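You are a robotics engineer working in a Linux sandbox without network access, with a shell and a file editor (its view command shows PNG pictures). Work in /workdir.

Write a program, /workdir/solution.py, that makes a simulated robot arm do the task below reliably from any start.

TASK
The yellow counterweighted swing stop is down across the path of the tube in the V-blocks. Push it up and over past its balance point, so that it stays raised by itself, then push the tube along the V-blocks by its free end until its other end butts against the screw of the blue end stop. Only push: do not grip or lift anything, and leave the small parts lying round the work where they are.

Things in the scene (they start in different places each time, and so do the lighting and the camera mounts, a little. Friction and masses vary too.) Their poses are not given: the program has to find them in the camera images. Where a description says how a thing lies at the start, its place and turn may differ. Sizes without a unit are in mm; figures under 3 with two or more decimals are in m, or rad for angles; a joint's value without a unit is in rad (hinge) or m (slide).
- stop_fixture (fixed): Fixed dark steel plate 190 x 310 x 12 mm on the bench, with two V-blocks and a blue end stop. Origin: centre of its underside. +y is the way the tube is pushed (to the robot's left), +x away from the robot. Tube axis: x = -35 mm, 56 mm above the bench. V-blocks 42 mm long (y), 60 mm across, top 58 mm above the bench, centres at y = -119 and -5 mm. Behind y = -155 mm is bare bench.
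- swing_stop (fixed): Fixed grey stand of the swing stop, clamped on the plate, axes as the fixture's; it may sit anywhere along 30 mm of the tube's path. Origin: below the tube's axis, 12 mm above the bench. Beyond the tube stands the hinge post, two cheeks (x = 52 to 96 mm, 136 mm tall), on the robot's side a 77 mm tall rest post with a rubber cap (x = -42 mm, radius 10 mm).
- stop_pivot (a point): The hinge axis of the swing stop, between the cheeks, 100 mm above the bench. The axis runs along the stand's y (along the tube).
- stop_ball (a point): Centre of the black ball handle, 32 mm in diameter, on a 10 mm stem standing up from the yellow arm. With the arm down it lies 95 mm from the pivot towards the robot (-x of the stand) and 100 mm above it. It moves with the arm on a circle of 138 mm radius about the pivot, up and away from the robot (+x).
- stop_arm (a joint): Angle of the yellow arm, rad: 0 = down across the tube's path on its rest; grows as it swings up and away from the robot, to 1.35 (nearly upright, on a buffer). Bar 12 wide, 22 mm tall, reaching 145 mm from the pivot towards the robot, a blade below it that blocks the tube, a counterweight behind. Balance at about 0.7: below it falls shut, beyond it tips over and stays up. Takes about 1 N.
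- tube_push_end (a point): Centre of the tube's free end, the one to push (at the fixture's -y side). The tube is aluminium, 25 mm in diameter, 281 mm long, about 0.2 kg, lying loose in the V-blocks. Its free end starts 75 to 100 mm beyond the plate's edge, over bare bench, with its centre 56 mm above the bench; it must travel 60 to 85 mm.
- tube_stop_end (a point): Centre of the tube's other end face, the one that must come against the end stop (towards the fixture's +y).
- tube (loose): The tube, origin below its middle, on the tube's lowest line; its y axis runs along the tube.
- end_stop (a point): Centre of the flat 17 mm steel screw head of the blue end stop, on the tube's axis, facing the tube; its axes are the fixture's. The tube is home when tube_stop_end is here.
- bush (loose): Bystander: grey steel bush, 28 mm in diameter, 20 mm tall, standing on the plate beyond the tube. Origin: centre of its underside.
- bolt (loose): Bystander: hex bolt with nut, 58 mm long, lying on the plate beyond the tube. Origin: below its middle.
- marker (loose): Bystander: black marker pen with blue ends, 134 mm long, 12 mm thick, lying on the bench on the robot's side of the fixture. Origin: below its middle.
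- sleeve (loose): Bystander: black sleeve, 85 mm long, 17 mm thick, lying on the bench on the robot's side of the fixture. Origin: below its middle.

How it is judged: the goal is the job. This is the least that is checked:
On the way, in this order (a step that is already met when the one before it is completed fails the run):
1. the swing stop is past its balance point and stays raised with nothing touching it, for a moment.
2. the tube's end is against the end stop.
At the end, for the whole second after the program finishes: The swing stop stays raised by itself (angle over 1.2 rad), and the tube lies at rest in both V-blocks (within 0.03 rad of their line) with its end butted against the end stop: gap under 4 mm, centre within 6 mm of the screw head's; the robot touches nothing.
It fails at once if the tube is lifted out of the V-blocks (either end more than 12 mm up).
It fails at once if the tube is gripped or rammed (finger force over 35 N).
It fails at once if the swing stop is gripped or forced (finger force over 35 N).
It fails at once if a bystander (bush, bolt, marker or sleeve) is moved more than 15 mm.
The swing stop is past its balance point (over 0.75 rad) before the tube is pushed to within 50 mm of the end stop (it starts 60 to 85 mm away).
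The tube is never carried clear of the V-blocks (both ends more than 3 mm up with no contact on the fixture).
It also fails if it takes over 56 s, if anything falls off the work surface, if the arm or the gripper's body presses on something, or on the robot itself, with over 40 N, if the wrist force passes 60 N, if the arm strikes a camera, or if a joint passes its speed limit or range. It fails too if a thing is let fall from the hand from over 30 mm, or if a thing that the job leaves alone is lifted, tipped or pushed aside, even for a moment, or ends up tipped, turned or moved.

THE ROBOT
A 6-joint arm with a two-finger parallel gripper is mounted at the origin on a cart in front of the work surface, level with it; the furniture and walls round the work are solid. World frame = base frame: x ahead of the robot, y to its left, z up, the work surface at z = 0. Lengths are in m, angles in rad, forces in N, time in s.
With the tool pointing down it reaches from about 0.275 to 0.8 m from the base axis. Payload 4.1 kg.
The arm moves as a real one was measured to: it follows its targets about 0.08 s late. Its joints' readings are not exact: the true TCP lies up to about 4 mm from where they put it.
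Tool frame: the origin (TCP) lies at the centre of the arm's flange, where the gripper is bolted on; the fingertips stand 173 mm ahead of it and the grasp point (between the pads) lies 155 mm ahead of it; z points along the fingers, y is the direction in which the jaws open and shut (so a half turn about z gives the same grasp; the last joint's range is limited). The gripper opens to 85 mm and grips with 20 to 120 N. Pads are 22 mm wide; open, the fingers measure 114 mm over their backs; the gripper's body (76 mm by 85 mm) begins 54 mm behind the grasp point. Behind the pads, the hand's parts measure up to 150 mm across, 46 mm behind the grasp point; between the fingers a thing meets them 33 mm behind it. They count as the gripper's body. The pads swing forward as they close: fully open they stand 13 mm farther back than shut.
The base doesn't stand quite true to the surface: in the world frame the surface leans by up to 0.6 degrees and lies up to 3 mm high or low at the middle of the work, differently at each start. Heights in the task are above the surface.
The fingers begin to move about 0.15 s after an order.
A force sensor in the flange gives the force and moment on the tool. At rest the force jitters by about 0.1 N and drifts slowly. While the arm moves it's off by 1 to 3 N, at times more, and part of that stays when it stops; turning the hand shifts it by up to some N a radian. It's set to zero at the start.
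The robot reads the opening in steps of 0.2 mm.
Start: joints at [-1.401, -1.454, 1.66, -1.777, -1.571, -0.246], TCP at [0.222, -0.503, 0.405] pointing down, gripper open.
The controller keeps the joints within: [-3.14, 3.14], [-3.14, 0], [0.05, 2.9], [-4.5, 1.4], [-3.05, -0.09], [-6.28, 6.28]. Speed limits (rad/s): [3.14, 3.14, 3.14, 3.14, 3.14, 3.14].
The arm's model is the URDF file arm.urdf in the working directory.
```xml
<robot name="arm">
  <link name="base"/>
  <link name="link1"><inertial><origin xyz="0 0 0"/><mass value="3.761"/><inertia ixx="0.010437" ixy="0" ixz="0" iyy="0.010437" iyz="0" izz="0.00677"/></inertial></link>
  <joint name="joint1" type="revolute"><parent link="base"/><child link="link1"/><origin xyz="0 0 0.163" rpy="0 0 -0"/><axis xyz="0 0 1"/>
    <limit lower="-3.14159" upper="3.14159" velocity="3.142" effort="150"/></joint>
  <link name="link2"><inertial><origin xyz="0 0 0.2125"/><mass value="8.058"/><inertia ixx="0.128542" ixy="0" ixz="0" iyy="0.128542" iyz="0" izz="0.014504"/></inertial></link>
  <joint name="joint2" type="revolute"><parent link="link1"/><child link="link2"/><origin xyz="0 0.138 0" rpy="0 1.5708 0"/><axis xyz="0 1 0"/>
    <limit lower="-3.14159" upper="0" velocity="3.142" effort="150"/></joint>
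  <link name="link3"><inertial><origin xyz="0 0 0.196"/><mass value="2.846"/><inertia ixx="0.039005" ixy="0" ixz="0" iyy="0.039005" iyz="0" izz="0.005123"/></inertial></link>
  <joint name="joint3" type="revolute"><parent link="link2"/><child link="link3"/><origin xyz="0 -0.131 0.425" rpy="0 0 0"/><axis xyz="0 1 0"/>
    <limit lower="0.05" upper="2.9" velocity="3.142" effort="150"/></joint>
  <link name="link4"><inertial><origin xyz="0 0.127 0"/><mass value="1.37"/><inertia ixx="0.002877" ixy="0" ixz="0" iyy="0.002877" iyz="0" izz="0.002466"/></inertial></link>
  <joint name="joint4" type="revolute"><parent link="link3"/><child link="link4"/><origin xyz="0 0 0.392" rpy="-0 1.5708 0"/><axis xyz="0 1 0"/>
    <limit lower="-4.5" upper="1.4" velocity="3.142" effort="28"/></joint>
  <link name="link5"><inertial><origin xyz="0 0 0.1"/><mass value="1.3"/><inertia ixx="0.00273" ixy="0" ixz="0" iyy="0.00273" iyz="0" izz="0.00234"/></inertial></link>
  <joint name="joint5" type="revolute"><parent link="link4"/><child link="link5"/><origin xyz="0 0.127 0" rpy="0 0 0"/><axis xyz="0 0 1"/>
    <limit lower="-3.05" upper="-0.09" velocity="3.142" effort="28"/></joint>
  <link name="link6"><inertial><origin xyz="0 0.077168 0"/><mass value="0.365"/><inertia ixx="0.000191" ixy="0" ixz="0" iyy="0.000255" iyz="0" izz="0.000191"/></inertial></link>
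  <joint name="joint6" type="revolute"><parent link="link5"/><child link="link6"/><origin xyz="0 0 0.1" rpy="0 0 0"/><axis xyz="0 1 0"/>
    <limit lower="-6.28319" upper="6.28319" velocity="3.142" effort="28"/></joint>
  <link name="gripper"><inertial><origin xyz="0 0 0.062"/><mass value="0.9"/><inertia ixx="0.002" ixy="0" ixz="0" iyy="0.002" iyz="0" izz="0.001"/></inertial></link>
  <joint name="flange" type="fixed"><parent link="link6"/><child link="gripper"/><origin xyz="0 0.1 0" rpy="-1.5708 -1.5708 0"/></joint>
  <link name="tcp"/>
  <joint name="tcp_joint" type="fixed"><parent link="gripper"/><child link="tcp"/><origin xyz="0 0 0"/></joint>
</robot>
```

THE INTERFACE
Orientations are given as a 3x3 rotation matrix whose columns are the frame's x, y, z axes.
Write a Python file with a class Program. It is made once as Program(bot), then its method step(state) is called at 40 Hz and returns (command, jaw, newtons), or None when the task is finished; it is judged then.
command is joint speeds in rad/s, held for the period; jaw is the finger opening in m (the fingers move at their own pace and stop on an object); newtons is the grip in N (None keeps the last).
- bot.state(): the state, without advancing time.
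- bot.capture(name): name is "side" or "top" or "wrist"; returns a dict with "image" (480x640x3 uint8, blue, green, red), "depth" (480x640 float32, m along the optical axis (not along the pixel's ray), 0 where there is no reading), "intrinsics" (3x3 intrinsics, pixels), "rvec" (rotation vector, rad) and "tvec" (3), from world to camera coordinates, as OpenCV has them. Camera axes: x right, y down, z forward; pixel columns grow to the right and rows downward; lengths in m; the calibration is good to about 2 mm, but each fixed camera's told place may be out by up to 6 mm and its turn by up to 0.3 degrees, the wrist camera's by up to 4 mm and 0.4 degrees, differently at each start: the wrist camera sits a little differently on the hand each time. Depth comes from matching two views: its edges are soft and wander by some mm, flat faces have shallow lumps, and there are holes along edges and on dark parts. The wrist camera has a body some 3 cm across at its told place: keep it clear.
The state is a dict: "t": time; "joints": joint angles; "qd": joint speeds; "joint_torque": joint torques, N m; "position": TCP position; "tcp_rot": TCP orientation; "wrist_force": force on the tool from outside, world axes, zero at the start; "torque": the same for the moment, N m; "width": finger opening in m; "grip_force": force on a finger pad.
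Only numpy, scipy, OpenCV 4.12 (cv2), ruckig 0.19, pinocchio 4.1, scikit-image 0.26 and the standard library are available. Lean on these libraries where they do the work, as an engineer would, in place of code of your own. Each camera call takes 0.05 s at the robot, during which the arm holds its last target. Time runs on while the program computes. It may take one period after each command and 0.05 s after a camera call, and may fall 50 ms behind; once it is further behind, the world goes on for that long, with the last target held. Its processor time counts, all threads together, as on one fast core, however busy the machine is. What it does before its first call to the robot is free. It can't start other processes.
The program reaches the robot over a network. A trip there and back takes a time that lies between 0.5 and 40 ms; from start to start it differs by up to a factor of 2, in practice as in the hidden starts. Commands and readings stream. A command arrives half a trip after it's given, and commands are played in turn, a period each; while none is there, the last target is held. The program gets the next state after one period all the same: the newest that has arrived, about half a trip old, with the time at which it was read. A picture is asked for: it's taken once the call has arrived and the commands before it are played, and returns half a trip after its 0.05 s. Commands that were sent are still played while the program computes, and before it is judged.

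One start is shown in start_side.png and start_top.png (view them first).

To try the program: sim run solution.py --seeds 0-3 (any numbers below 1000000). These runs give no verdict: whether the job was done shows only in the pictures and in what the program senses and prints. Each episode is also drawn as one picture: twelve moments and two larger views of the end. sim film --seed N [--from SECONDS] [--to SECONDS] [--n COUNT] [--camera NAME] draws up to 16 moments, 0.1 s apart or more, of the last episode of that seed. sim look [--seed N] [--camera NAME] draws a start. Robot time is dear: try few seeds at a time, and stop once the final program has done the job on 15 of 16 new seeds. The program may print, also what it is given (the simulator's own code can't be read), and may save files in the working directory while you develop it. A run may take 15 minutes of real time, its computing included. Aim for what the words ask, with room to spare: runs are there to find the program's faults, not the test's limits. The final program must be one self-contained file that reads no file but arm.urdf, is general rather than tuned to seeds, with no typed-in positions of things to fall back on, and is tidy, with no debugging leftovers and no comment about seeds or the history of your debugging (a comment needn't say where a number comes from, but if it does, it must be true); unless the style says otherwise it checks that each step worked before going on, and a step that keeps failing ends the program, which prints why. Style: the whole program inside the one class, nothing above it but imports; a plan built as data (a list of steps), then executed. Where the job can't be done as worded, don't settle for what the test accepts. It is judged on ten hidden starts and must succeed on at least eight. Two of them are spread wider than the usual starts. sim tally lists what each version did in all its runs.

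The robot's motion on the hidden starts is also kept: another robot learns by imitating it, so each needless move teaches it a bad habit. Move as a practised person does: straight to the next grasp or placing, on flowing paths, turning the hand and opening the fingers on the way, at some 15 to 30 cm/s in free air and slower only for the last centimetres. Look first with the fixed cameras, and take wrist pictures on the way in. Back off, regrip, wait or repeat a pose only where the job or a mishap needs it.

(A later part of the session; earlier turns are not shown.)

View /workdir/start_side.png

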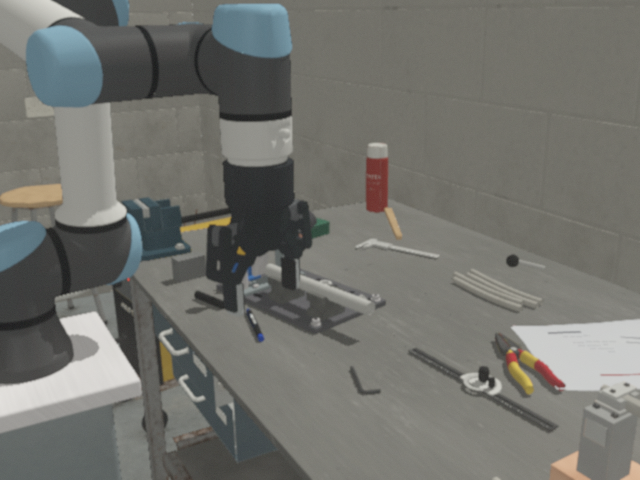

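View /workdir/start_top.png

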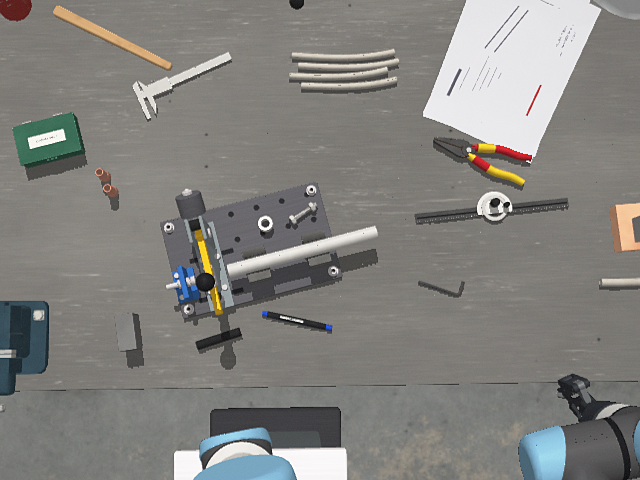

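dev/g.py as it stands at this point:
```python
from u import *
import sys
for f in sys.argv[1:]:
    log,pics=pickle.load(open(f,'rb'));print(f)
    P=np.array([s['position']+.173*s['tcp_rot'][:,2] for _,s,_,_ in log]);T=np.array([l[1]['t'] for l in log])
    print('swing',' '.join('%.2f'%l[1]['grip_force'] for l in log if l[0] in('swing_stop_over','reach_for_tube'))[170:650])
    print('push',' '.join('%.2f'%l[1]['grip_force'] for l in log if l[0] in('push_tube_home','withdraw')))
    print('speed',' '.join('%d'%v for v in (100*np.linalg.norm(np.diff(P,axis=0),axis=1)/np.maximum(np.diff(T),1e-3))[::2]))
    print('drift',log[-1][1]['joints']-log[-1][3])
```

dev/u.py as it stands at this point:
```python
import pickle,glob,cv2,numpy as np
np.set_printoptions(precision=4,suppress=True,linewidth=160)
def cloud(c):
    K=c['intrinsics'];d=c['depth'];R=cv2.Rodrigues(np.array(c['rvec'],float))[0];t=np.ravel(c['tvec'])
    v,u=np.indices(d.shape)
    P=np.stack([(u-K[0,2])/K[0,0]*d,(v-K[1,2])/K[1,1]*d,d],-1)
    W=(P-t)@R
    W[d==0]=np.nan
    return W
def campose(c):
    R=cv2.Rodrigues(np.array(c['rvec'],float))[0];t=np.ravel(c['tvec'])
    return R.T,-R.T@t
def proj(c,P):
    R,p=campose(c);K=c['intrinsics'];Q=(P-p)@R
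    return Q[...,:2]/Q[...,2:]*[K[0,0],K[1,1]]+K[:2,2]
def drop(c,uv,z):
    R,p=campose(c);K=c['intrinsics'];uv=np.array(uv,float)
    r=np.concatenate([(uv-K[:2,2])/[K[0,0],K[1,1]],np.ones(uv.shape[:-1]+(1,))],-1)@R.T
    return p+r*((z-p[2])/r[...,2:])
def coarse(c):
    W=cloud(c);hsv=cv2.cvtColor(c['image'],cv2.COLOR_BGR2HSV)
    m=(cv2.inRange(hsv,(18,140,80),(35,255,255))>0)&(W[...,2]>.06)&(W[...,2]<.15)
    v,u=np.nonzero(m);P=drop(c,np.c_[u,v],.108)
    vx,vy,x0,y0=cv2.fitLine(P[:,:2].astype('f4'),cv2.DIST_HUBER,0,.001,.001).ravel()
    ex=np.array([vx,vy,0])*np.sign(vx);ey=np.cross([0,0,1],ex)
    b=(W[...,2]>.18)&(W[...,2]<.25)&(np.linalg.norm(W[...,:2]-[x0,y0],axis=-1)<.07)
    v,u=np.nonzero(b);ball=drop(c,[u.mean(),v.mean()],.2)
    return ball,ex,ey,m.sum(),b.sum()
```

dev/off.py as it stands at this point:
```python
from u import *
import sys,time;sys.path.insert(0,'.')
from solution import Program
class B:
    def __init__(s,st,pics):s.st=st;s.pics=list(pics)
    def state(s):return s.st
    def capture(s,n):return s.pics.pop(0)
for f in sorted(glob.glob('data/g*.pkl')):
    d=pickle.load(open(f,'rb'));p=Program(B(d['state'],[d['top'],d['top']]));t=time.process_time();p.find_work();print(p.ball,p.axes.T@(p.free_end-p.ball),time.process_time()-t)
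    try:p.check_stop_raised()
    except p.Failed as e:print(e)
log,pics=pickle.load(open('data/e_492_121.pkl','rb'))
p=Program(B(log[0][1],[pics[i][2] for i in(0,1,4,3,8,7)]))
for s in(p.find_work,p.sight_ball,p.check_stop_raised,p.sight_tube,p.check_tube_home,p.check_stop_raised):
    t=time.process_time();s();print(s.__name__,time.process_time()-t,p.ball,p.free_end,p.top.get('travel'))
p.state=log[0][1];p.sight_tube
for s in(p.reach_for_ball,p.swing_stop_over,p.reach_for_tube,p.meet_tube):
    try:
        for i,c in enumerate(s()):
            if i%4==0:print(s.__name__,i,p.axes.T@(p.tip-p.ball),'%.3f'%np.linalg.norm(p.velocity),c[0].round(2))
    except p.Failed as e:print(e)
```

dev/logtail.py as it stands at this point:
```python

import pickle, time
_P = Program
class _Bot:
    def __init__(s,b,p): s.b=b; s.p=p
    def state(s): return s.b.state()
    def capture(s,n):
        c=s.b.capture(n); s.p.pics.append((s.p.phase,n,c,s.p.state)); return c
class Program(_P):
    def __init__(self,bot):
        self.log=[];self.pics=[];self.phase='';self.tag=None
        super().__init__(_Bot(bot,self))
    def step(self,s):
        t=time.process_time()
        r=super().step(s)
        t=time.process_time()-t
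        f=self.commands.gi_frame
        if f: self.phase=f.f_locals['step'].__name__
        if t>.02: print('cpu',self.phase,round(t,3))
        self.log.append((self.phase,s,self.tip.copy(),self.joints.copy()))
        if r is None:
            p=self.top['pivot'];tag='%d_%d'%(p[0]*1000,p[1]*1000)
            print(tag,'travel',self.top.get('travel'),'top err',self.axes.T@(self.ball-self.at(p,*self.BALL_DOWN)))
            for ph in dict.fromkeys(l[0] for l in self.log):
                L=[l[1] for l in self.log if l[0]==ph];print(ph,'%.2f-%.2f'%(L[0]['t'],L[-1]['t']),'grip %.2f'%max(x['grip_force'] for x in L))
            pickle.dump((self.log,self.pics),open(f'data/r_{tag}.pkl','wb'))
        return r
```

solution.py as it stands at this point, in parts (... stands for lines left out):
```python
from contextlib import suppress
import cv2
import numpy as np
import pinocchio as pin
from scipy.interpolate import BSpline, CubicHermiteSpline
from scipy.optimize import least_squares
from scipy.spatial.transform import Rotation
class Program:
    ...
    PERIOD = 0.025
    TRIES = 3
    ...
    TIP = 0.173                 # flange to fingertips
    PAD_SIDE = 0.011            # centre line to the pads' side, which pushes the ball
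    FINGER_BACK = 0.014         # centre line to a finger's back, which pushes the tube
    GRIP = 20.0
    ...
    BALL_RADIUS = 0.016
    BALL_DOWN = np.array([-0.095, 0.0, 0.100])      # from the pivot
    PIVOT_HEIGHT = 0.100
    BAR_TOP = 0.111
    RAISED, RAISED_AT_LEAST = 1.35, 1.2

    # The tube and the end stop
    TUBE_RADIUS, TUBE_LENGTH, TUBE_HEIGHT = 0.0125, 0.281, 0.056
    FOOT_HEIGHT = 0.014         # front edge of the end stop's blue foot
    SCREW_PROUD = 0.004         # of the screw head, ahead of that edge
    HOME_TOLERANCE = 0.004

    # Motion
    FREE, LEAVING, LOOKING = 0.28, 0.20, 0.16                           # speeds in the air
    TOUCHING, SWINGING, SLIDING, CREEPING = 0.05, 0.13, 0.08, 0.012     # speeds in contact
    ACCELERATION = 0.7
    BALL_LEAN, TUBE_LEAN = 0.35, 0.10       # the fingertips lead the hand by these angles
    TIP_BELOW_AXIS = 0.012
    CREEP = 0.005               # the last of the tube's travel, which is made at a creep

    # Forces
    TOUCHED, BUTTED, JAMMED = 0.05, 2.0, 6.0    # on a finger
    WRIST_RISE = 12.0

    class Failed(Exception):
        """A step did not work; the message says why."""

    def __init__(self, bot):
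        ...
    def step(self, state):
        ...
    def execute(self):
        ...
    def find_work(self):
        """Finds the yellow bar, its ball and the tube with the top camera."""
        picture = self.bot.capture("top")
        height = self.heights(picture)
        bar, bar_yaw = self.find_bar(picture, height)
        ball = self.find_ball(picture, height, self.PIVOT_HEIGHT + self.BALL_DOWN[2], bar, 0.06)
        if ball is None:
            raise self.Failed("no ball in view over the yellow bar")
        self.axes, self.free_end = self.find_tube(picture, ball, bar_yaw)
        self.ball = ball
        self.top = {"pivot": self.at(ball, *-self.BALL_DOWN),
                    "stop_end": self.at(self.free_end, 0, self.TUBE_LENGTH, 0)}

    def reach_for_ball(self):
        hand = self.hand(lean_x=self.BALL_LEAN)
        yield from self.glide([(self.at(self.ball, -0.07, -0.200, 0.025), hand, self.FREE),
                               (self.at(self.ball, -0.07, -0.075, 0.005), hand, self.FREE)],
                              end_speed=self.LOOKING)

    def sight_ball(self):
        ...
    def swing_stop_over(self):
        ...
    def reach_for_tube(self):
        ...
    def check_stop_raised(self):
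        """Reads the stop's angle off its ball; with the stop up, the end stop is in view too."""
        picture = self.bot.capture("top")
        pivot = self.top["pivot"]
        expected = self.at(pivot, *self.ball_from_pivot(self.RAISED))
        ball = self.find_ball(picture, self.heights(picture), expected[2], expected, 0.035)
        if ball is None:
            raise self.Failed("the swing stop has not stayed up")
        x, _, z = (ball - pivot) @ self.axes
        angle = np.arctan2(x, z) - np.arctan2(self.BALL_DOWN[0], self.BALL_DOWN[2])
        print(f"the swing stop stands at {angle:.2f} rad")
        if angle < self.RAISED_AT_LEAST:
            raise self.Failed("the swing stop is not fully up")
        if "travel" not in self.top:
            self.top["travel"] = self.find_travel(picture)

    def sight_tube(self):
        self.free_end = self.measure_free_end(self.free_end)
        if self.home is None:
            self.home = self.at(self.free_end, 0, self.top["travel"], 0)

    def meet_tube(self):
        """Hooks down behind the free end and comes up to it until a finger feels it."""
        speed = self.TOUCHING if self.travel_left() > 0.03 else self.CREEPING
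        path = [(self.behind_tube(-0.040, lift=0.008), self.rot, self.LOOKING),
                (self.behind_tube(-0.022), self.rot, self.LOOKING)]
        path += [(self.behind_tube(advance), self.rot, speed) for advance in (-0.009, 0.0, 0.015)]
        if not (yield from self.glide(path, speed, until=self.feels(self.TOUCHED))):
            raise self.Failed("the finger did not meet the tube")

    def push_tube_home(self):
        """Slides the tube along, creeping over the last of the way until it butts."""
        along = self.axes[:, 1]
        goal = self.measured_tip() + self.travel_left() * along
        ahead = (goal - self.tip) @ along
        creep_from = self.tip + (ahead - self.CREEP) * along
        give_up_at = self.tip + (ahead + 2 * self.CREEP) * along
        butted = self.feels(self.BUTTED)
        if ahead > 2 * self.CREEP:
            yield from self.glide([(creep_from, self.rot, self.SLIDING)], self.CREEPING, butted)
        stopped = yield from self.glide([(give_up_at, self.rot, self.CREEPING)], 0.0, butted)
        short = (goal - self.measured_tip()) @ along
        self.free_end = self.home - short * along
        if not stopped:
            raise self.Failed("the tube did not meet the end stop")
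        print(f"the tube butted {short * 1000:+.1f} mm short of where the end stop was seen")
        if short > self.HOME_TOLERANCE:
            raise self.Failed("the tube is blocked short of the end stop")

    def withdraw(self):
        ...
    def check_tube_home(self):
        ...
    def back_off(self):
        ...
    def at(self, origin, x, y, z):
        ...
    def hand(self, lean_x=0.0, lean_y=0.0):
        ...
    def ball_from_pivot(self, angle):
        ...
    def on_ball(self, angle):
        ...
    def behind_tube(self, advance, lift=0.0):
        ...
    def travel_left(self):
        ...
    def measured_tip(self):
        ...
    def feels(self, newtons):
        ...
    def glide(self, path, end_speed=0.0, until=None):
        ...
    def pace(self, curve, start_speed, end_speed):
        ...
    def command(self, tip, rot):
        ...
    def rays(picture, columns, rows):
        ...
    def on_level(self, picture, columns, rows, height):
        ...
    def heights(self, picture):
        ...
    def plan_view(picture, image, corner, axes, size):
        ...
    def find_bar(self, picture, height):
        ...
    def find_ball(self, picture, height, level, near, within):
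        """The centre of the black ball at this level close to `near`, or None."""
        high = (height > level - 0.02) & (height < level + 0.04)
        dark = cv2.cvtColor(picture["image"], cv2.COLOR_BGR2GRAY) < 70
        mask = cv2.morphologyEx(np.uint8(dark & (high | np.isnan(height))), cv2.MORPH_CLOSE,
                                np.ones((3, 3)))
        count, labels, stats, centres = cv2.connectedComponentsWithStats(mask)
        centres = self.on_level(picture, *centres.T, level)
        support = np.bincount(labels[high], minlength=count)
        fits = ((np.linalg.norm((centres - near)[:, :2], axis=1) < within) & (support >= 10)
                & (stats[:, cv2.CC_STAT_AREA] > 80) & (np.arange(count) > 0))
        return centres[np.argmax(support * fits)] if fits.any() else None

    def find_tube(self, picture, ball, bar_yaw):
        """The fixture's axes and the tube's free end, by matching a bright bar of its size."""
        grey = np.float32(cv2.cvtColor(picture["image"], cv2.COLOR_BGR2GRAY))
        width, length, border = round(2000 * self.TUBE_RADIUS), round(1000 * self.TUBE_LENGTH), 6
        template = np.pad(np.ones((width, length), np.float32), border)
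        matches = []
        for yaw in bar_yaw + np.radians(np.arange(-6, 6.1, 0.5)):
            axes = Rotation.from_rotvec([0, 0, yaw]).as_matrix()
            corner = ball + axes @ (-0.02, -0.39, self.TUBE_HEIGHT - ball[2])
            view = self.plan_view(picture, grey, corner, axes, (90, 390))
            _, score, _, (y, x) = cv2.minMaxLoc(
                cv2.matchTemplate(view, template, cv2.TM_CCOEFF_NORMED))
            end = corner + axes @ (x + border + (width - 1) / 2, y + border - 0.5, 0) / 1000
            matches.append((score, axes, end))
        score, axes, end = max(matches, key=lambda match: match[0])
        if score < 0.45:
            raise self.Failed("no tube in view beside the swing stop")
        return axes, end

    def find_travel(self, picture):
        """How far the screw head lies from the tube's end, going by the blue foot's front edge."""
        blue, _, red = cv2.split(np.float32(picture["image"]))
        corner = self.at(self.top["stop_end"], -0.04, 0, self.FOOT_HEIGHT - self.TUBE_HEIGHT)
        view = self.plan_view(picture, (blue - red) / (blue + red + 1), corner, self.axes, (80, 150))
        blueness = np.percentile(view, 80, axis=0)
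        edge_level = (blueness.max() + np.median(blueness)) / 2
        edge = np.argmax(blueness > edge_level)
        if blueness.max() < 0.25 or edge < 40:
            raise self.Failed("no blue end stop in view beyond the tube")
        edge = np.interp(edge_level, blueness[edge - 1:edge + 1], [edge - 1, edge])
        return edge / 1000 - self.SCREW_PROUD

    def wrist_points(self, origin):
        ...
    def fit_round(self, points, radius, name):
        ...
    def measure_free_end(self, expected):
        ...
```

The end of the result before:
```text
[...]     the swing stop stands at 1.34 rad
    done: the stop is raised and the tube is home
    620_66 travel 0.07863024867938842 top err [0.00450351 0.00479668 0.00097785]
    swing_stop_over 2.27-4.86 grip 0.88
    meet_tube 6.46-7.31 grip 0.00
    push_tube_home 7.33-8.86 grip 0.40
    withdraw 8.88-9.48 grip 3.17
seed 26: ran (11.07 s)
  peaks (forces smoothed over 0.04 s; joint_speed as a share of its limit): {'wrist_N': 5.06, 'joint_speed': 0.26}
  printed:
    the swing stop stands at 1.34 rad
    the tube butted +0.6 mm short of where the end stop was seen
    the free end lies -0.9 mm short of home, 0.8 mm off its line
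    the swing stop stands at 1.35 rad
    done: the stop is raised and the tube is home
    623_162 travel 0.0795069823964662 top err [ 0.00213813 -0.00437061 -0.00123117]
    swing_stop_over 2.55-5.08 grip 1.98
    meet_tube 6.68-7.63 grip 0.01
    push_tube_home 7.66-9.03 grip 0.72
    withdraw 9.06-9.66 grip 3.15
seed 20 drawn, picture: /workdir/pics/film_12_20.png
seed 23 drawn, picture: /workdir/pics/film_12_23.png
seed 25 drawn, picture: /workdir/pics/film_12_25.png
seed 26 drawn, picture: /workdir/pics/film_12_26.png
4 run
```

```bash
cd /workdir; python3 dev/g.py data/r_623_162.pkl data/r_543_13.pkl data/r_623_45.pkl | grep -E "swing|data"; cat > dev/margins.py <<'E'
from u import *
import sys;sys.path.insert(0,'.')
from solution import Program
class B:
    def __init__(s,st,pics):s.st=st;s.pics=list(pics)
    def state(s):return s.st
    def capture(s,n):return s.pics.pop(0)
import io,contextlib
ims=[]
for f in sorted(glob.glob('data/r_*.pkl')):
    log,pics=pickle.load(open(f,'rb'))
    def run(fn):
        P=[dict(c[2],image=fn(c[2]['image'])) for c in pics];p=Program(B(log[0][1],P))
        try:
            with contextlib.redirect_stdout(io.StringIO()):
                for s in(p.find_work,p.sight_ball,p.check_stop_raised,p.sight_tube,p.check_tube_home,p.check_stop_raised):s()
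            return '%.1f'%(1000*p.top['travel'])
        except p.Failed as e:return s.__name__+':'+str(e)
    g=lambda k:lambda im:np.clip(im*np.array(k),0,255).astype('u1')
    print(f,[run(g(k)) for k in(1,.5,1.4,(.8,1,1.2),(1.2,1,.8))])
    ims.append(np.hstack([cv2.resize(pics[i][2]['image'],None,fx=.5,fy=.5) for i in (1,2,3,4,5)]))
cv2.imwrite('pics/a.png',np.vstack(ims))
E
python3 dev/margins.py
```

View /workdir/pics/a.png

```text
data/r_623_162.pkl
swing 0.00 0.00 0.00 0.00 0.00 0.00 0.00 0.00 0.00 0.00 0.00 1.98 0.88 1.13 0.98 1.04 0.96 0.91 0.91 0.83 0.73 0.62 0.51 0.42 0.34 0.31 0.29 0.27 0.26 0.24 0.23 0.22 0.21 0.19 0.18 0.17 0.16 0.15 0.14 0.13 0.11 0.10 0.09 0.08 0.07 0.06 0.04 0.03 0.02 0.00 0.00 0.00 0.00 0.00 0.00 0.00 0.00 0.00 0.00 0.00 0.00 0.00 0.00 0.00 0.00 0.00 0.00 0.00 0.00 0.00 0.00 0.00 0.00 0.00 0.00 0.00 0.00 0.00 0.00 0.00 0.00 0.00 0.00 0.00 0.00 0.00 0.00 0.00 0.00 0.00 0.00 0.00 0.00 0.00 0.00 0.00 
data/r_543_13.pkl
swing 0.00 0.00 0.00 0.00 0.00 0.00 0.00 0.00 0.00 0.00 0.00 0.00 0.28 1.42 1.16 0.90 1.11 0.99 0.92 0.96 0.89 0.75 0.61 0.47 0.37 0.33 0.31 0.30 0.29 0.28 0.26 0.25 0.24 0.23 0.21 0.20 0.19 0.17 0.16 0.15 0.14 0.12 0.11 0.10 0.08 0.07 0.06 0.04 0.03 0.01 0.00 0.00 0.00 0.00 0.00 0.00 0.00 0.00 0.00 0.00 0.00 0.00 0.00 0.00 0.00 0.00 0.00 0.00 0.00 0.00 0.00 0.00 0.00 0.00 0.00 0.00 0.00 0.00 0.00 0.00 0.00 0.00 0.00 0.00 0.00 0.00 0.00 0.00 0.00 0.00 0.00 0.00 0.00 0.00 0.00 0.00 
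data/r_623_45.pkl
swing 0.00 0.00 0.00 0.00 0.00 0.00 0.00 0.00 0.00 0.00 0.35 1.32 1.04 1.19 1.08 1.02 1.02 1.01 0.92 0.78 0.63 0.49 0.38 0.30 0.28 0.27 0.26 0.24 0.23 0.22 0.21 0.20 0.19 0.18 0.17 0.16 0.15 0.14 0.13 0.11 0.10 0.09 0.08 0.07 0.06 0.05 0.03 0.02 0.01 0.00 0.00 0.00 0.00 0.00 0.00 0.00 0.00 0.00 0.00 0.00 0.00 0.00 0.00 0.00 0.00 0.00 0.00 0.00 0.00 0.00 0.00 0.00 0.00 0.00 0.00 0.00 0.00 0.00 0.00 0.00 0.00 0.00 0.00 0.00 0.00 0.00 0.00 0.00 0.00 0.00 0.00 0.00 0.00 0.00 0.00 0.00 
data/r_543_13.pkl ['74.4', 'check_stop_raised:the swing stop has not stayed up', '73.4', '74.5', '74.1']
data/r_613_109.pkl ['81.3', 'check_stop_raised:the swing stop is not fully up', '81.3', '81.3', '81.0']
data/r_620_66.pkl ['78.6', '79.1', '79.2', '78.7', '78.6']
data/r_623_162.pkl ['79.5', 'check_stop_raised:the swing stop is not fully up', '79.2', '79.3', '79.5']
data/r_623_45.pkl ['74.3', 'check_stop_raised:the swing stop has not stayed up', '74.4', '74.2', '75.0']
data/r_688_111.pkl ['68.6', '68.3', '68.0', '68.6', '68.5']
```

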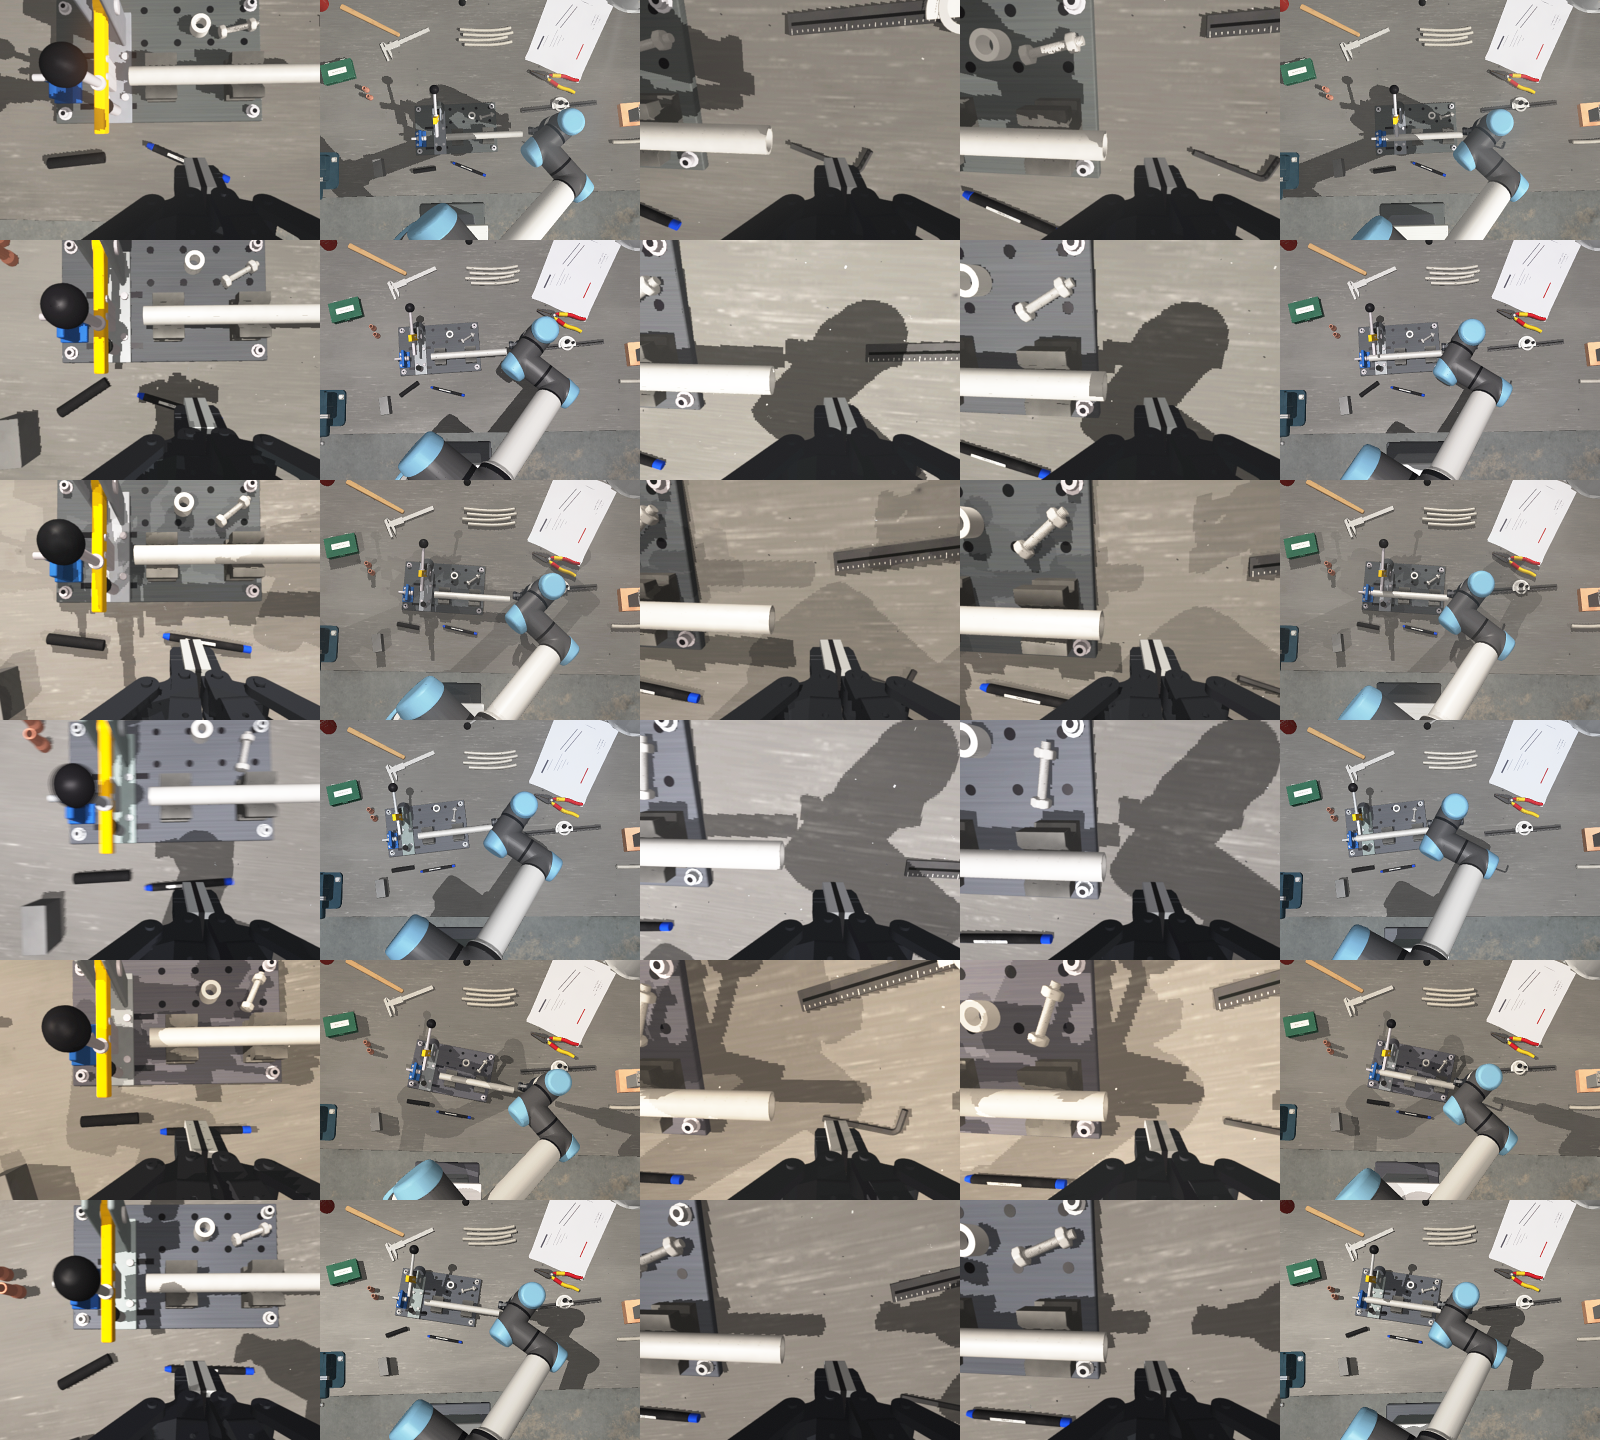

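```bash
cd /workdir; python3 - <<'E'
s=open('solution.py').read()
def rep(a,b):
    global s
    assert s.count(a)==1,a
    s=s.replace(a,b)
rep("""        dark = cv2.cvtColor(picture["image"], cv2.COLOR_BGR2GRAY) < 70
        mask = cv2.morphologyEx(np.uint8(dark & (high | np.isnan(height))), cv2.MORPH_CLOSE,
                                np.ones((3, 3)))
""","""        grey = cv2.cvtColor(picture["image"], cv2.COLOR_BGR2GRAY)
        mask = np.uint8((grey < 0.5 * np.median(grey[::8, ::8])) & (high | np.isnan(height)))
        for operation, size in (cv2.MORPH_CLOSE, 5), (cv2.MORPH_OPEN, 9):
            disc = cv2.getStructuringElement(cv2.MORPH_ELLIPSE, (size, size))
            mask = cv2.morphologyEx(mask, operation, disc)
""")
rep("count, labels, stats, centres =","count, labels, _, centres =")
rep("""        fits = ((np.linalg.norm((centres - near)[:, :2], axis=1) < within) & (support >= 10)
                & (stats[:, cv2.CC_STAT_AREA] > 80) & (np.arange(count) > 0))
""","""        support[0] = 0
        fits = (np.linalg.norm((centres - near)[:, :2], axis=1) < within) & (support >= 10)
""")
rep("-0.07, -0.075, 0.005","-0.07, -0.065, 0.005")
rep("(ahead + 2 * self.CREEP) * along","(ahead + self.OVERRUN) * along")
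rep("""made at a creep
""","""made at a creep
    OVERRUN = 0.010             # how far the creep goes on beyond where the end stop was seen
""")
open('solution.py','w').write(s)
E
python3 dev/margins.py
cat > dev/shadow.py <<'E'
from u import *
import sys;sys.path.insert(0,'.')
from solution import Program
class B:
    def __init__(s,st,pics):s.st=st;s.pics=list(pics)
    def state(s):return s.st
    def capture(s,n):return s.pics.pop(0)
for f in sorted(glob.glob('data/r_*.pkl')):
    log,pics=pickle.load(open(f,'rb'));c=pics[0][2]
    p=Program(B(log[0][1],[c]));p.find_work();e=p.free_end;A=p.axes
    v,u=np.indices((480,640));L=(drop(c,np.stack([u,v],-1),.056)-e)@A;out=[]
    for y0,y1,w in((-.05,.08,.1),(.03,.15,.1),(.2,.3,.1),(-.1,.4,.1),(0,.08,.0125),(.2,.281,.0125),(.1,.4,.1),(-.1,.17,.1)):
        m=(L[...,1]>y0)&(L[...,1]<y1)&(abs(L[...,0])<w);im=c['image'].copy();im[m]=im[m]*.5
        q=Program(B(log[0][1],[dict(c,image=im)]))
        try:q.find_work();out.append('%5.1f,%5.1f'%tuple(1000*((q.free_end-e)@A)[:2]))
        except q.Failed as r:out.append(str(r)[:11])
    print(f,' | '.join(out))
E
python3 dev/shadow.py
```

```text
data/r_543_13.pkl ['74.0', '74.0', '74.0', '74.1', '74.2']
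data/r_613_109.pkl ['81.3', '81.2', '81.3', '81.3', '81.0']
data/r_620_66.pkl ['78.7', '78.7', '78.8', '78.8', '78.7']
data/r_623_162.pkl ['79.1', '79.0', '78.9', '79.4', '79.0']
data/r_623_45.pkl ['75.2', '74.3', '74.3', '74.3', '74.4']
data/r_688_111.pkl ['68.4', '68.5', '68.5', '68.4', '68.4']
data/r_543_13.pkl   0.9,  1.9 |   0.0,  0.0 |  -1.4,-75.2 |   0.2,  0.3 |   1.6, 15.2 |  -1.4,-75.2 |   0.2, -1.7 |   0.9,  0.9
data/r_613_109.pkl  -0.0, 34.0 |   0.0,  0.0 |  -0.0,-58.0 |   0.1,  0.0 |   1.6, 34.2 |  -0.0,-58.0 |   0.1, -1.0 |   0.0,  1.0
data/r_620_66.pkl   0.0,  1.0 |   0.0,  0.0 |   0.0,-67.0 |  -0.1, -0.5 |   4.5,  1.4 |   0.0,-67.0 |  -0.1, -0.5 |   0.0,  1.0
data/r_623_162.pkl  -0.0,  2.0 |   0.0,  0.0 |  -0.0,-56.0 |   0.3, -0.5 |   5.4,  6.7 |  -0.0,-56.0 |   0.3, -0.5 |  -0.0,  2.0
data/r_623_45.pkl   0.0,  3.0 |  -1.9,  0.8 |  -1.0, -9.2 |  -1.1,  0.4 |  -1.9,  3.8 |  -1.0,-10.2 |  -1.1, -0.6 |   0.0,  3.0
data/r_688_111.pkl   0.0,  1.0 |   0.0,  0.0 |  -0.0, -2.0 |  -0.8, -0.3 |   0.0,  2.0 |   0.0, -3.0 |  -0.8, -2.3 |   0.0,  1.0
```

```bash
cd /workdir; python3 - <<'E'
s=open('solution.py').read()
def rep(a,b):
    global s
    assert s.count(a)==1,a
    s=s.replace(a,b)
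a=s.index("    def find_tube(");b=s.index("    def find_travel(")
s=s[:a]+'''    def find_tube_line(self, picture, grey, ball, bar_yaw):
        """The fixture's axes, and the point on the tube's axis that lies in the bar's plane."""
        width, border, span = round(2000 * self.TUBE_RADIUS), 6, 250
        stripe = np.pad(np.ones((width, 1), np.float32), ((border, border), (0, 0)))
        matches = []
        for yaw in bar_yaw + np.radians(np.arange(-6, 6.1, 0.25)):
            axes = Rotation.from_rotvec([0, 0, yaw]).as_matrix()
            corner = ball + axes @ (-0.02, -0.31, self.TUBE_HEIGHT - ball[2])
            profile = self.plan_view(picture, grey, corner, axes, (90, span)).mean(1, keepdims=True)
            _, score, _, (_, x) = cv2.minMaxLoc(cv2.matchTemplate(profile, stripe, cv2.TM_CCOEFF))
            point = corner + axes @ ((x + border + (width - 1) / 2) / 1000, 0.31, 0)
            matches.append((score, axes, point))
        return max(matches, key=lambda match: match[0])[1:]

    def find_free_end(self, picture, grey, height, axes, point):
        """Roughly where the tube's crest drops away, then exactly by the edges at both ends."""
        span, length, slack = 420, round(1000 * self.TUBE_LENGTH), 10
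        corner = point + axes @ (-0.005, -span / 1000, 0)
        tall = np.float32(np.where(np.isnan(height), 0.5, height > self.TUBE_HEIGHT * 0.6))
        tall = self.plan_view(picture, tall, corner, axes, (11, span)).mean(axis=0)[:length]
        rough = np.argmin(np.cumsum(tall - 0.5))
        if not slack <= rough < span - length - slack or tall[rough:].mean() < 0.7:
            raise self.Failed("no tube in view beside the swing stop")
        edges = np.abs(np.gradient(self.plan_view(picture, grey, corner, axes, (11, span)).mean(0)))
        near = np.arange(rough - slack, rough + slack + 1)
        end = near[np.argmax(edges[near] + edges[near + length])]
        return corner + axes @ (0.005, end / 1000, 0)

'''+s[b:]
rep("""        self.axes, self.free_end = self.find_tube(picture, ball, bar_yaw)
        self.ball = ball
""","""        grey = np.log1p(np.float32(cv2.cvtColor(picture["image"], cv2.COLOR_BGR2GRAY)))
        axes, point = self.find_tube_line(picture, grey, ball, bar_yaw)
        self.free_end = self.find_free_end(picture, grey, height, axes, point)
        self.axes, self.ball = axes, ball
""")
open('solution.py','w').write(s)
E
python3 dev/margins.py; python3 dev/shadow.py; OMP_NUM_THREADS=1 python3 dev/off.py | head -18
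cat > dev/cmp.py <<'E'
from u import *
import sys,io,contextlib;sys.path.insert(0,'.')
from solution import Program
class B:
    def __init__(s,st,pics):s.st=st;s.pics=list(pics)
    def state(s):return s.st
    def capture(s,n):return s.pics.pop(0)
am=np.argmin
for f in sorted(glob.glob('data/r_*.pkl')):
    log,pics=pickle.load(open(f,'rb'));p=Program(B(log[0][1],[c[2] for c in pics]))
    R=[];np.argmin=lambda a:(R.append(am(a)),R[-1])[1]
    p.find_work();np.argmin=am;b=p.ball;e=p.free_end
    with contextlib.redirect_stdout(io.StringIO()):p.sight_ball();p.check_stop_raised()
    p.sight_tube();e1=p.free_end;print(f,'rough-fine %.1f'%(R[0]-420-1000*((e-b)@p.axes)[1]),'ball',1000*(p.ball-b)@p.axes,'end',1000*(e1-e)@p.axes,end=' ');p.check_tube_home()
E
python3 dev/cmp.py
```

```text
data/r_543_13.pkl ['72.4', '72.6', '72.5', '72.5', '72.6']
data/r_613_109.pkl ['80.7', '80.6', '79.7', '80.7', '80.6']
data/r_620_66.pkl ['78.3', '78.1', '78.1', '78.3', '78.3']
data/r_623_162.pkl ['79.6', '80.4', '80.5', '80.2', '79.6']
data/r_623_45.pkl ['71.7', '71.8', '71.8', '71.8', '71.9']
data/r_688_111.pkl ['66.9', '66.9', '66.9', '66.9', '66.8']
data/r_543_13.pkl  -0.1, -0.0 |   0.0,  0.0 |  -0.5, -0.5 |   0.2, -0.7 |  -3.7, -0.5 |  -0.4, -4.1 |   0.2, -0.7 |  -0.1, -0.0
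data/r_613_109.pkl   0.0,  0.0 |   0.0,  0.0 |   0.0,  0.0 |  -0.3, -0.1 |   1.8,  0.2 |  -0.4, -2.1 |  -0.3, -0.1 |   0.0,  0.0
data/r_620_66.pkl   0.0,  0.0 |   0.0,  0.0 |   0.0,  0.0 |   0.3,  0.6 |   5.3,  0.7 |   0.4,  0.1 |   0.3,  0.6 |   0.0,  0.0
data/r_623_162.pkl   0.0,  0.0 |   0.0,  0.0 |   0.0,  0.0 |   0.3, -0.5 |   5.6,  0.7 |   0.9, -0.8 |   0.3, -0.5 |   0.0,  0.0
data/r_623_45.pkl   0.0,  0.0 |   0.0,  0.0 |   0.0,  0.0 |  -0.1, -0.4 |  -1.9, -0.2 |   0.5, -3.9 |  -0.1, -0.4 |   0.0,  0.0
data/r_688_111.pkl   0.0,  0.0 |   0.0,  0.0 |   0.0,  0.0 |  -0.4, -0.2 |   1.8,  0.2 |  -0.4, -4.1 |  -0.4, -0.2 |   0.0,  0.0
[0.4905 0.1193 0.2   ] [ 0.025 -0.327 -0.144] 0.03696366999999995
the swing stop has not stayed up
[0.5187 0.1045 0.2   ] [ 0.027 -0.326 -0.144] 0.03262208
the swing stop has not stayed up
[0.5946 0.1288 0.2   ] [ 0.025 -0.319 -0.144] 0.031023467000000027
the swing stop has not stayed up
[0.5071 0.002  0.2   ] [ 0.027 -0.324 -0.144] 0.03095531400000001
the swing stop has not stayed up
find_work 0.032289024 [0.4905 0.1193 0.2   ] [ 0.5862 -0.1944  0.056 ] None
sight_ball 0.0074774180000000134 [0.4935 0.116  0.2007] [ 0.5862 -0.1944  0.056 ] None
the swing stop stands at 1.35 rad
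check_stop_raised 0.009548978999999957 [0.4935 0.116  0.2007] [ 0.5862 -0.1944  0.056 ] 0.08412868781891732
sight_tube 0.005840135999999996 [0.4935 0.116  0.2007] [ 0.5902 -0.1987  0.0566] 0.08412868781891732
the free end lies +0.1 mm short of home, 0.8 mm off its line
check_tube_home 0.0050618460000000365 [0.4935 0.116  0.2007] [ 0.5712 -0.1168  0.057 ] 0.08412868781891732
the swing stop stands at 1.35 rad
check_stop_raised 0.007814139000000053 [0.4935 0.116  0.2007] [ 0.5712 -0.1168  0.057 ] 0.08412868781891732
reach_for_ball 0 [-0.3997 -0.5449  0.031 ] 0.009 [ 0.01 -0.02  0.02 -0.01  0.01 -0.02]
data/r_543_13.pkl rough-fine -3.0 ball [1.9875 5.921  0.2789] end [2.02   5.0339 2.767 ] the free end lies -1.9 mm short of home, 0.8 mm off its line
data/r_613_109.pkl rough-fine 2.0 ball [1.3264 4.8075 1.2313] end [1.9926 4.125  0.9264] the free end lies -1.7 mm short of home, 0.1 mm off its line
data/r_620_66.pkl rough-fine -5.0 ball [4.8065 4.9028 0.9779] end [4.0166 4.2228 2.3032] the free end lies -1.3 mm short of home, 0.4 mm off its line
data/r_623_162.pkl rough-fine 0.0 ball [ 3.0728 -3.7783 -1.2312] end [ 6.8457 -3.3923  0.9691] the free end lies -0.8 mm short of home, 0.8 mm off its line
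data/r_623_45.pkl rough-fine -9.0 ball [-1.7756  1.091   4.472 ] end [-1.9317  1.4573  6.1896] the free end lies -2.0 mm short of home, 0.3 mm off its line
data/r_688_111.pkl rough-fine -5.0 ball [-6.8401 -2.7581  0.1473] end [-6.9164 -4.9735 -1.5401] the free end lies -2.0 mm short of home, 0.7 mm off its line
Exception ignored on flushing sys.stdout:
BrokenPipeError: [Errno 32] Broken pipe
```

```bash
cd /workdir; python3 - <<'E'
s=open('solution.py').read()
def rep(a,b):
    global s
    assert s.count(a)==1,a
    s=s.replace(a,b)
a=s.index("    def find_free_end(");b=s.index("    def find_travel(")
s=s[:a]+'''    def find_free_end(self, picture, grey, height, axes, point):
        """Roughly where the tube's crest drops away, then exactly by the edges at both ends."""
        strip, length, slack = (11, 460), round(1000 * self.TUBE_LENGTH), 15
        corner = point + axes @ (-0.005, -0.40, 0)
        tall = np.float32(np.where(np.isnan(height), 0.5, height > 0.6 * self.TUBE_HEIGHT))
        tall = self.plan_view(picture, tall, corner, axes, strip).mean(axis=0)[:length]
        rough = np.argmin(np.cumsum(tall - 0.5))
        if not slack <= rough < strip[1] - length - slack or tall[rough:].mean() < 0.7:
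            raise self.Failed("no tube in view beside the swing stop")
        crest = self.plan_view(picture, grey, corner, axes, strip).mean(axis=0)
        edges = np.abs(np.gradient(crest))
        near = np.arange(rough - slack, rough + slack + 1)
        end = near[np.argmax(edges[near] * edges[near + length])]
        return corner + axes @ (0.005, end / 1000, 0)

'''+s[b:]
rep('''    def find_travel(self, picture):
        """How far the screw head lies from the tube's end, going by the blue foot's front edge."""''','''    def find_screw(self, picture):
        """The centre of the screw head's face, going by the front edge of the blue foot."""''')
rep("""        view = self.plan_view(picture, (blue - red) / (blue + red + 1), corner, self.axes, (80, 150))
        blueness = np.percentile(view, 80, axis=0)
""","""        blueness = (blue - red) / (blue + red + 1)
        blueness = np.percentile(self.plan_view(picture, blueness, corner, self.axes, (80, 150)),
                                 80, axis=0)
""")
rep("        return edge / 1000 - self.SCREW_PROUD\n","        return self.at(self.top[\"stop_end\"], 0, edge / 1000 - self.SCREW_PROUD, 0)\n")
rep("SCREW_PROUD = 0.004 ","SCREW_PROUD = 0.003 ")
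rep("""        if "travel" not in self.top:
            self.top["travel"] = self.find_travel(picture)
""","""        if "screw" not in self.top:
            self.top["screw"] = self.find_screw(picture)
""")
rep("""        self.top = {"pivot": self.at(ball, *-self.BALL_DOWN),
                    "stop_end": self.at(self.free_end, 0, self.TUBE_LENGTH, 0)}
""","""        self.top = {"ball": ball, "stop_end": self.at(self.free_end, 0, self.TUBE_LENGTH, 0)}
""")
rep("""pivot = self.top["pivot"]""","""pivot = self.at(self.top["ball"], *-self.BALL_DOWN)""")
rep("""    def sight_tube(self):
        self.free_end = self.measure_free_end(self.free_end)
        if self.home is None:
            self.home = self.at(self.free_end, 0, self.top["travel"], 0)
""",'''    def sight_tube(self):
        """Measures the free end, and works out where that end will lie when the tube is home.

        A shadow can mislead the top camera about the tube's ends, so the gap it saw is held close
        to a second figure, which ties the two cameras together by the ball.
        """
        self.free_end = self.measure_free_end(self.free_end)
        if self.home is None:
            along, screw = self.axes[:, 1], self.top["screw"]
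            gap = (screw - self.top["stop_end"]) @ along
            second = (screw - self.top["ball"] + self.ball - self.free_end) @ along
            second -= self.TUBE_LENGTH
            self.home = self.free_end + np.clip(gap, second - 0.003, second + 0.003) * along
''')
open('solution.py','w').write(s)
E
sed -i "s/1000\*p.top\['travel'\]/1000*(p.top['screw']-p.top['stop_end'])@p.axes[:,1]/" dev/margins.py
sed -i "s/p=self.top\['pivot'\]/p=self.top['ball']/; s/print(tag,'travel'.*/print(tag,'top err',self.axes.T@(self.ball-p))/" dev/logtail.py
python3 dev/margins.py; python3 dev/shadow.py; python3 dev/cmp.py
cat > dev/misstail.py <<'E'

_Q = Program
class Program(_Q):
    """Fault injection: the first swing passes over the ball, the first push misses the tube."""
    a=b=0
    def sight_ball(self):
        super().sight_ball(); self.a+=1
        if self.a==1: self.true=self.ball.copy(); self.ball=self.ball+[0,0,.045]
    def reach_for_ball(self):
        if self.a==1: self.ball=self.true
        return super().reach_for_ball()
    def behind_tube(self,advance,lift=0.0):
        return super().behind_tube(advance-(.03 if self.b==1 else 0),lift)
    def sight_tube(self):
        super().sight_tube(); self.b+=1
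E
cat solution.py dev/misstail.py > dev/miss.py; sim run dev/miss.py --seeds 21
```

```text
data/r_543_13.pkl ['74.4', '73.6', '75.5', '74.5', '73.6']
data/r_613_109.pkl ['82.7', '82.6', '82.7', '82.7', '82.6']
data/r_620_66.pkl ['79.3', '80.1', '80.1', '79.3', '79.3']
data/r_623_162.pkl ['80.6', '80.4', '80.5', '80.2', '80.6']
data/r_623_45.pkl ['74.7', '74.8', '74.8', '74.8', '74.9']
data/r_688_111.pkl ['69.9', '69.9', '69.9', '69.9', '69.8']
data/r_543_13.pkl  -0.1, -0.0 |   0.0,  0.0 |   0.0,  0.0 |   0.2,  0.3 |  -3.7,  0.5 |  -0.4, -2.1 |   0.2,  0.3 |  -0.1, -0.0
data/r_613_109.pkl   0.0,  0.0 |   0.0,  0.0 |   0.0,  0.0 |  -0.3, -0.1 |   1.8,  1.2 |  -0.4, -1.1 |  -0.3, -0.1 |   0.0,  0.0
data/r_620_66.pkl   0.0,  0.0 |   0.0,  0.0 |   0.0,  0.0 |   0.3, -0.4 |   5.3,  0.7 |   0.4, -0.9 |   0.3, -0.4 |   0.0,  0.0
data/r_623_162.pkl   0.0,  0.0 |   0.0,  0.0 |   0.0,  0.0 |   0.3,  0.5 |   5.6,  0.7 |   0.9, -0.8 |   0.3,  0.5 |   0.0,  0.0
data/r_623_45.pkl   0.0,  0.0 |   0.0,  0.0 |   0.0,  0.0 |  -0.1,  0.6 |  -1.9,  0.8 |   0.5, -0.9 |  -0.1, -0.4 |   0.0,  0.0
data/r_688_111.pkl   0.0,  0.0 |   0.0,  0.0 |   0.0,  0.0 |  -0.4, -0.2 |   1.8,  1.2 |  -0.4, -1.1 |  -0.4, -0.2 |   0.0,  0.0
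data/r_543_13.pkl rough-fine -22.0 ball [1.9875 5.921  0.2789] end [2.0298 6.0271 2.7609] the free end lies +0.1 mm short of home, 0.8 mm off its line
data/r_613_109.pkl rough-fine -17.0 ball [1.3264 4.8075 1.2313] end [1.9966 5.1182 0.9228] the free end lies +0.2 mm short of home, 0.1 mm off its line
data/r_620_66.pkl rough-fine -25.0 ball [4.8065 4.9028 0.9779] end [4.0166 4.2228 2.3032] the free end lies -0.3 mm short of home, 0.4 mm off its line
data/r_623_162.pkl rough-fine -20.0 ball [ 3.0728 -3.7783 -1.2312] end [ 6.8457 -3.3923  0.9691] the free end lies +0.2 mm short of home, 0.9 mm off its line
data/r_623_45.pkl rough-fine -27.0 ball [-1.7756  1.091   4.472 ] end [-1.9244  3.426   6.2004] the free end lies +1.0 mm short of home, 0.3 mm off its line
data/r_688_111.pkl rough-fine -23.0 ball [-6.8401 -2.7581  0.1473] end [-6.9237 -3.01   -1.5396] the free end lies +1.0 mm short of home, 0.7 mm off its line
seed 21: ran (19.67 s)
  peaks (forces smoothed over 0.04 s; joint_speed as a share of its limit): {'wrist_N': 6.59, 'joint_speed': 0.27}
  printed:
    check_stop_raised failed: the swing stop has not stayed up
    the swing stop stands at 1.34 rad
    meet_tube failed: the finger did not meet the tube
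    the swing stop stands at 1.34 rad
    the tube butted -0.7 mm short of where the end stop was seen
    the free end lies +0.0 mm short of home, 0.4 mm off its line
    the swing stop stands at 1.34 rad
    done: the stop is raised and the tube is home
seed 21 drawn, picture: /workdir/pics/film_13_21.png
1 run
```

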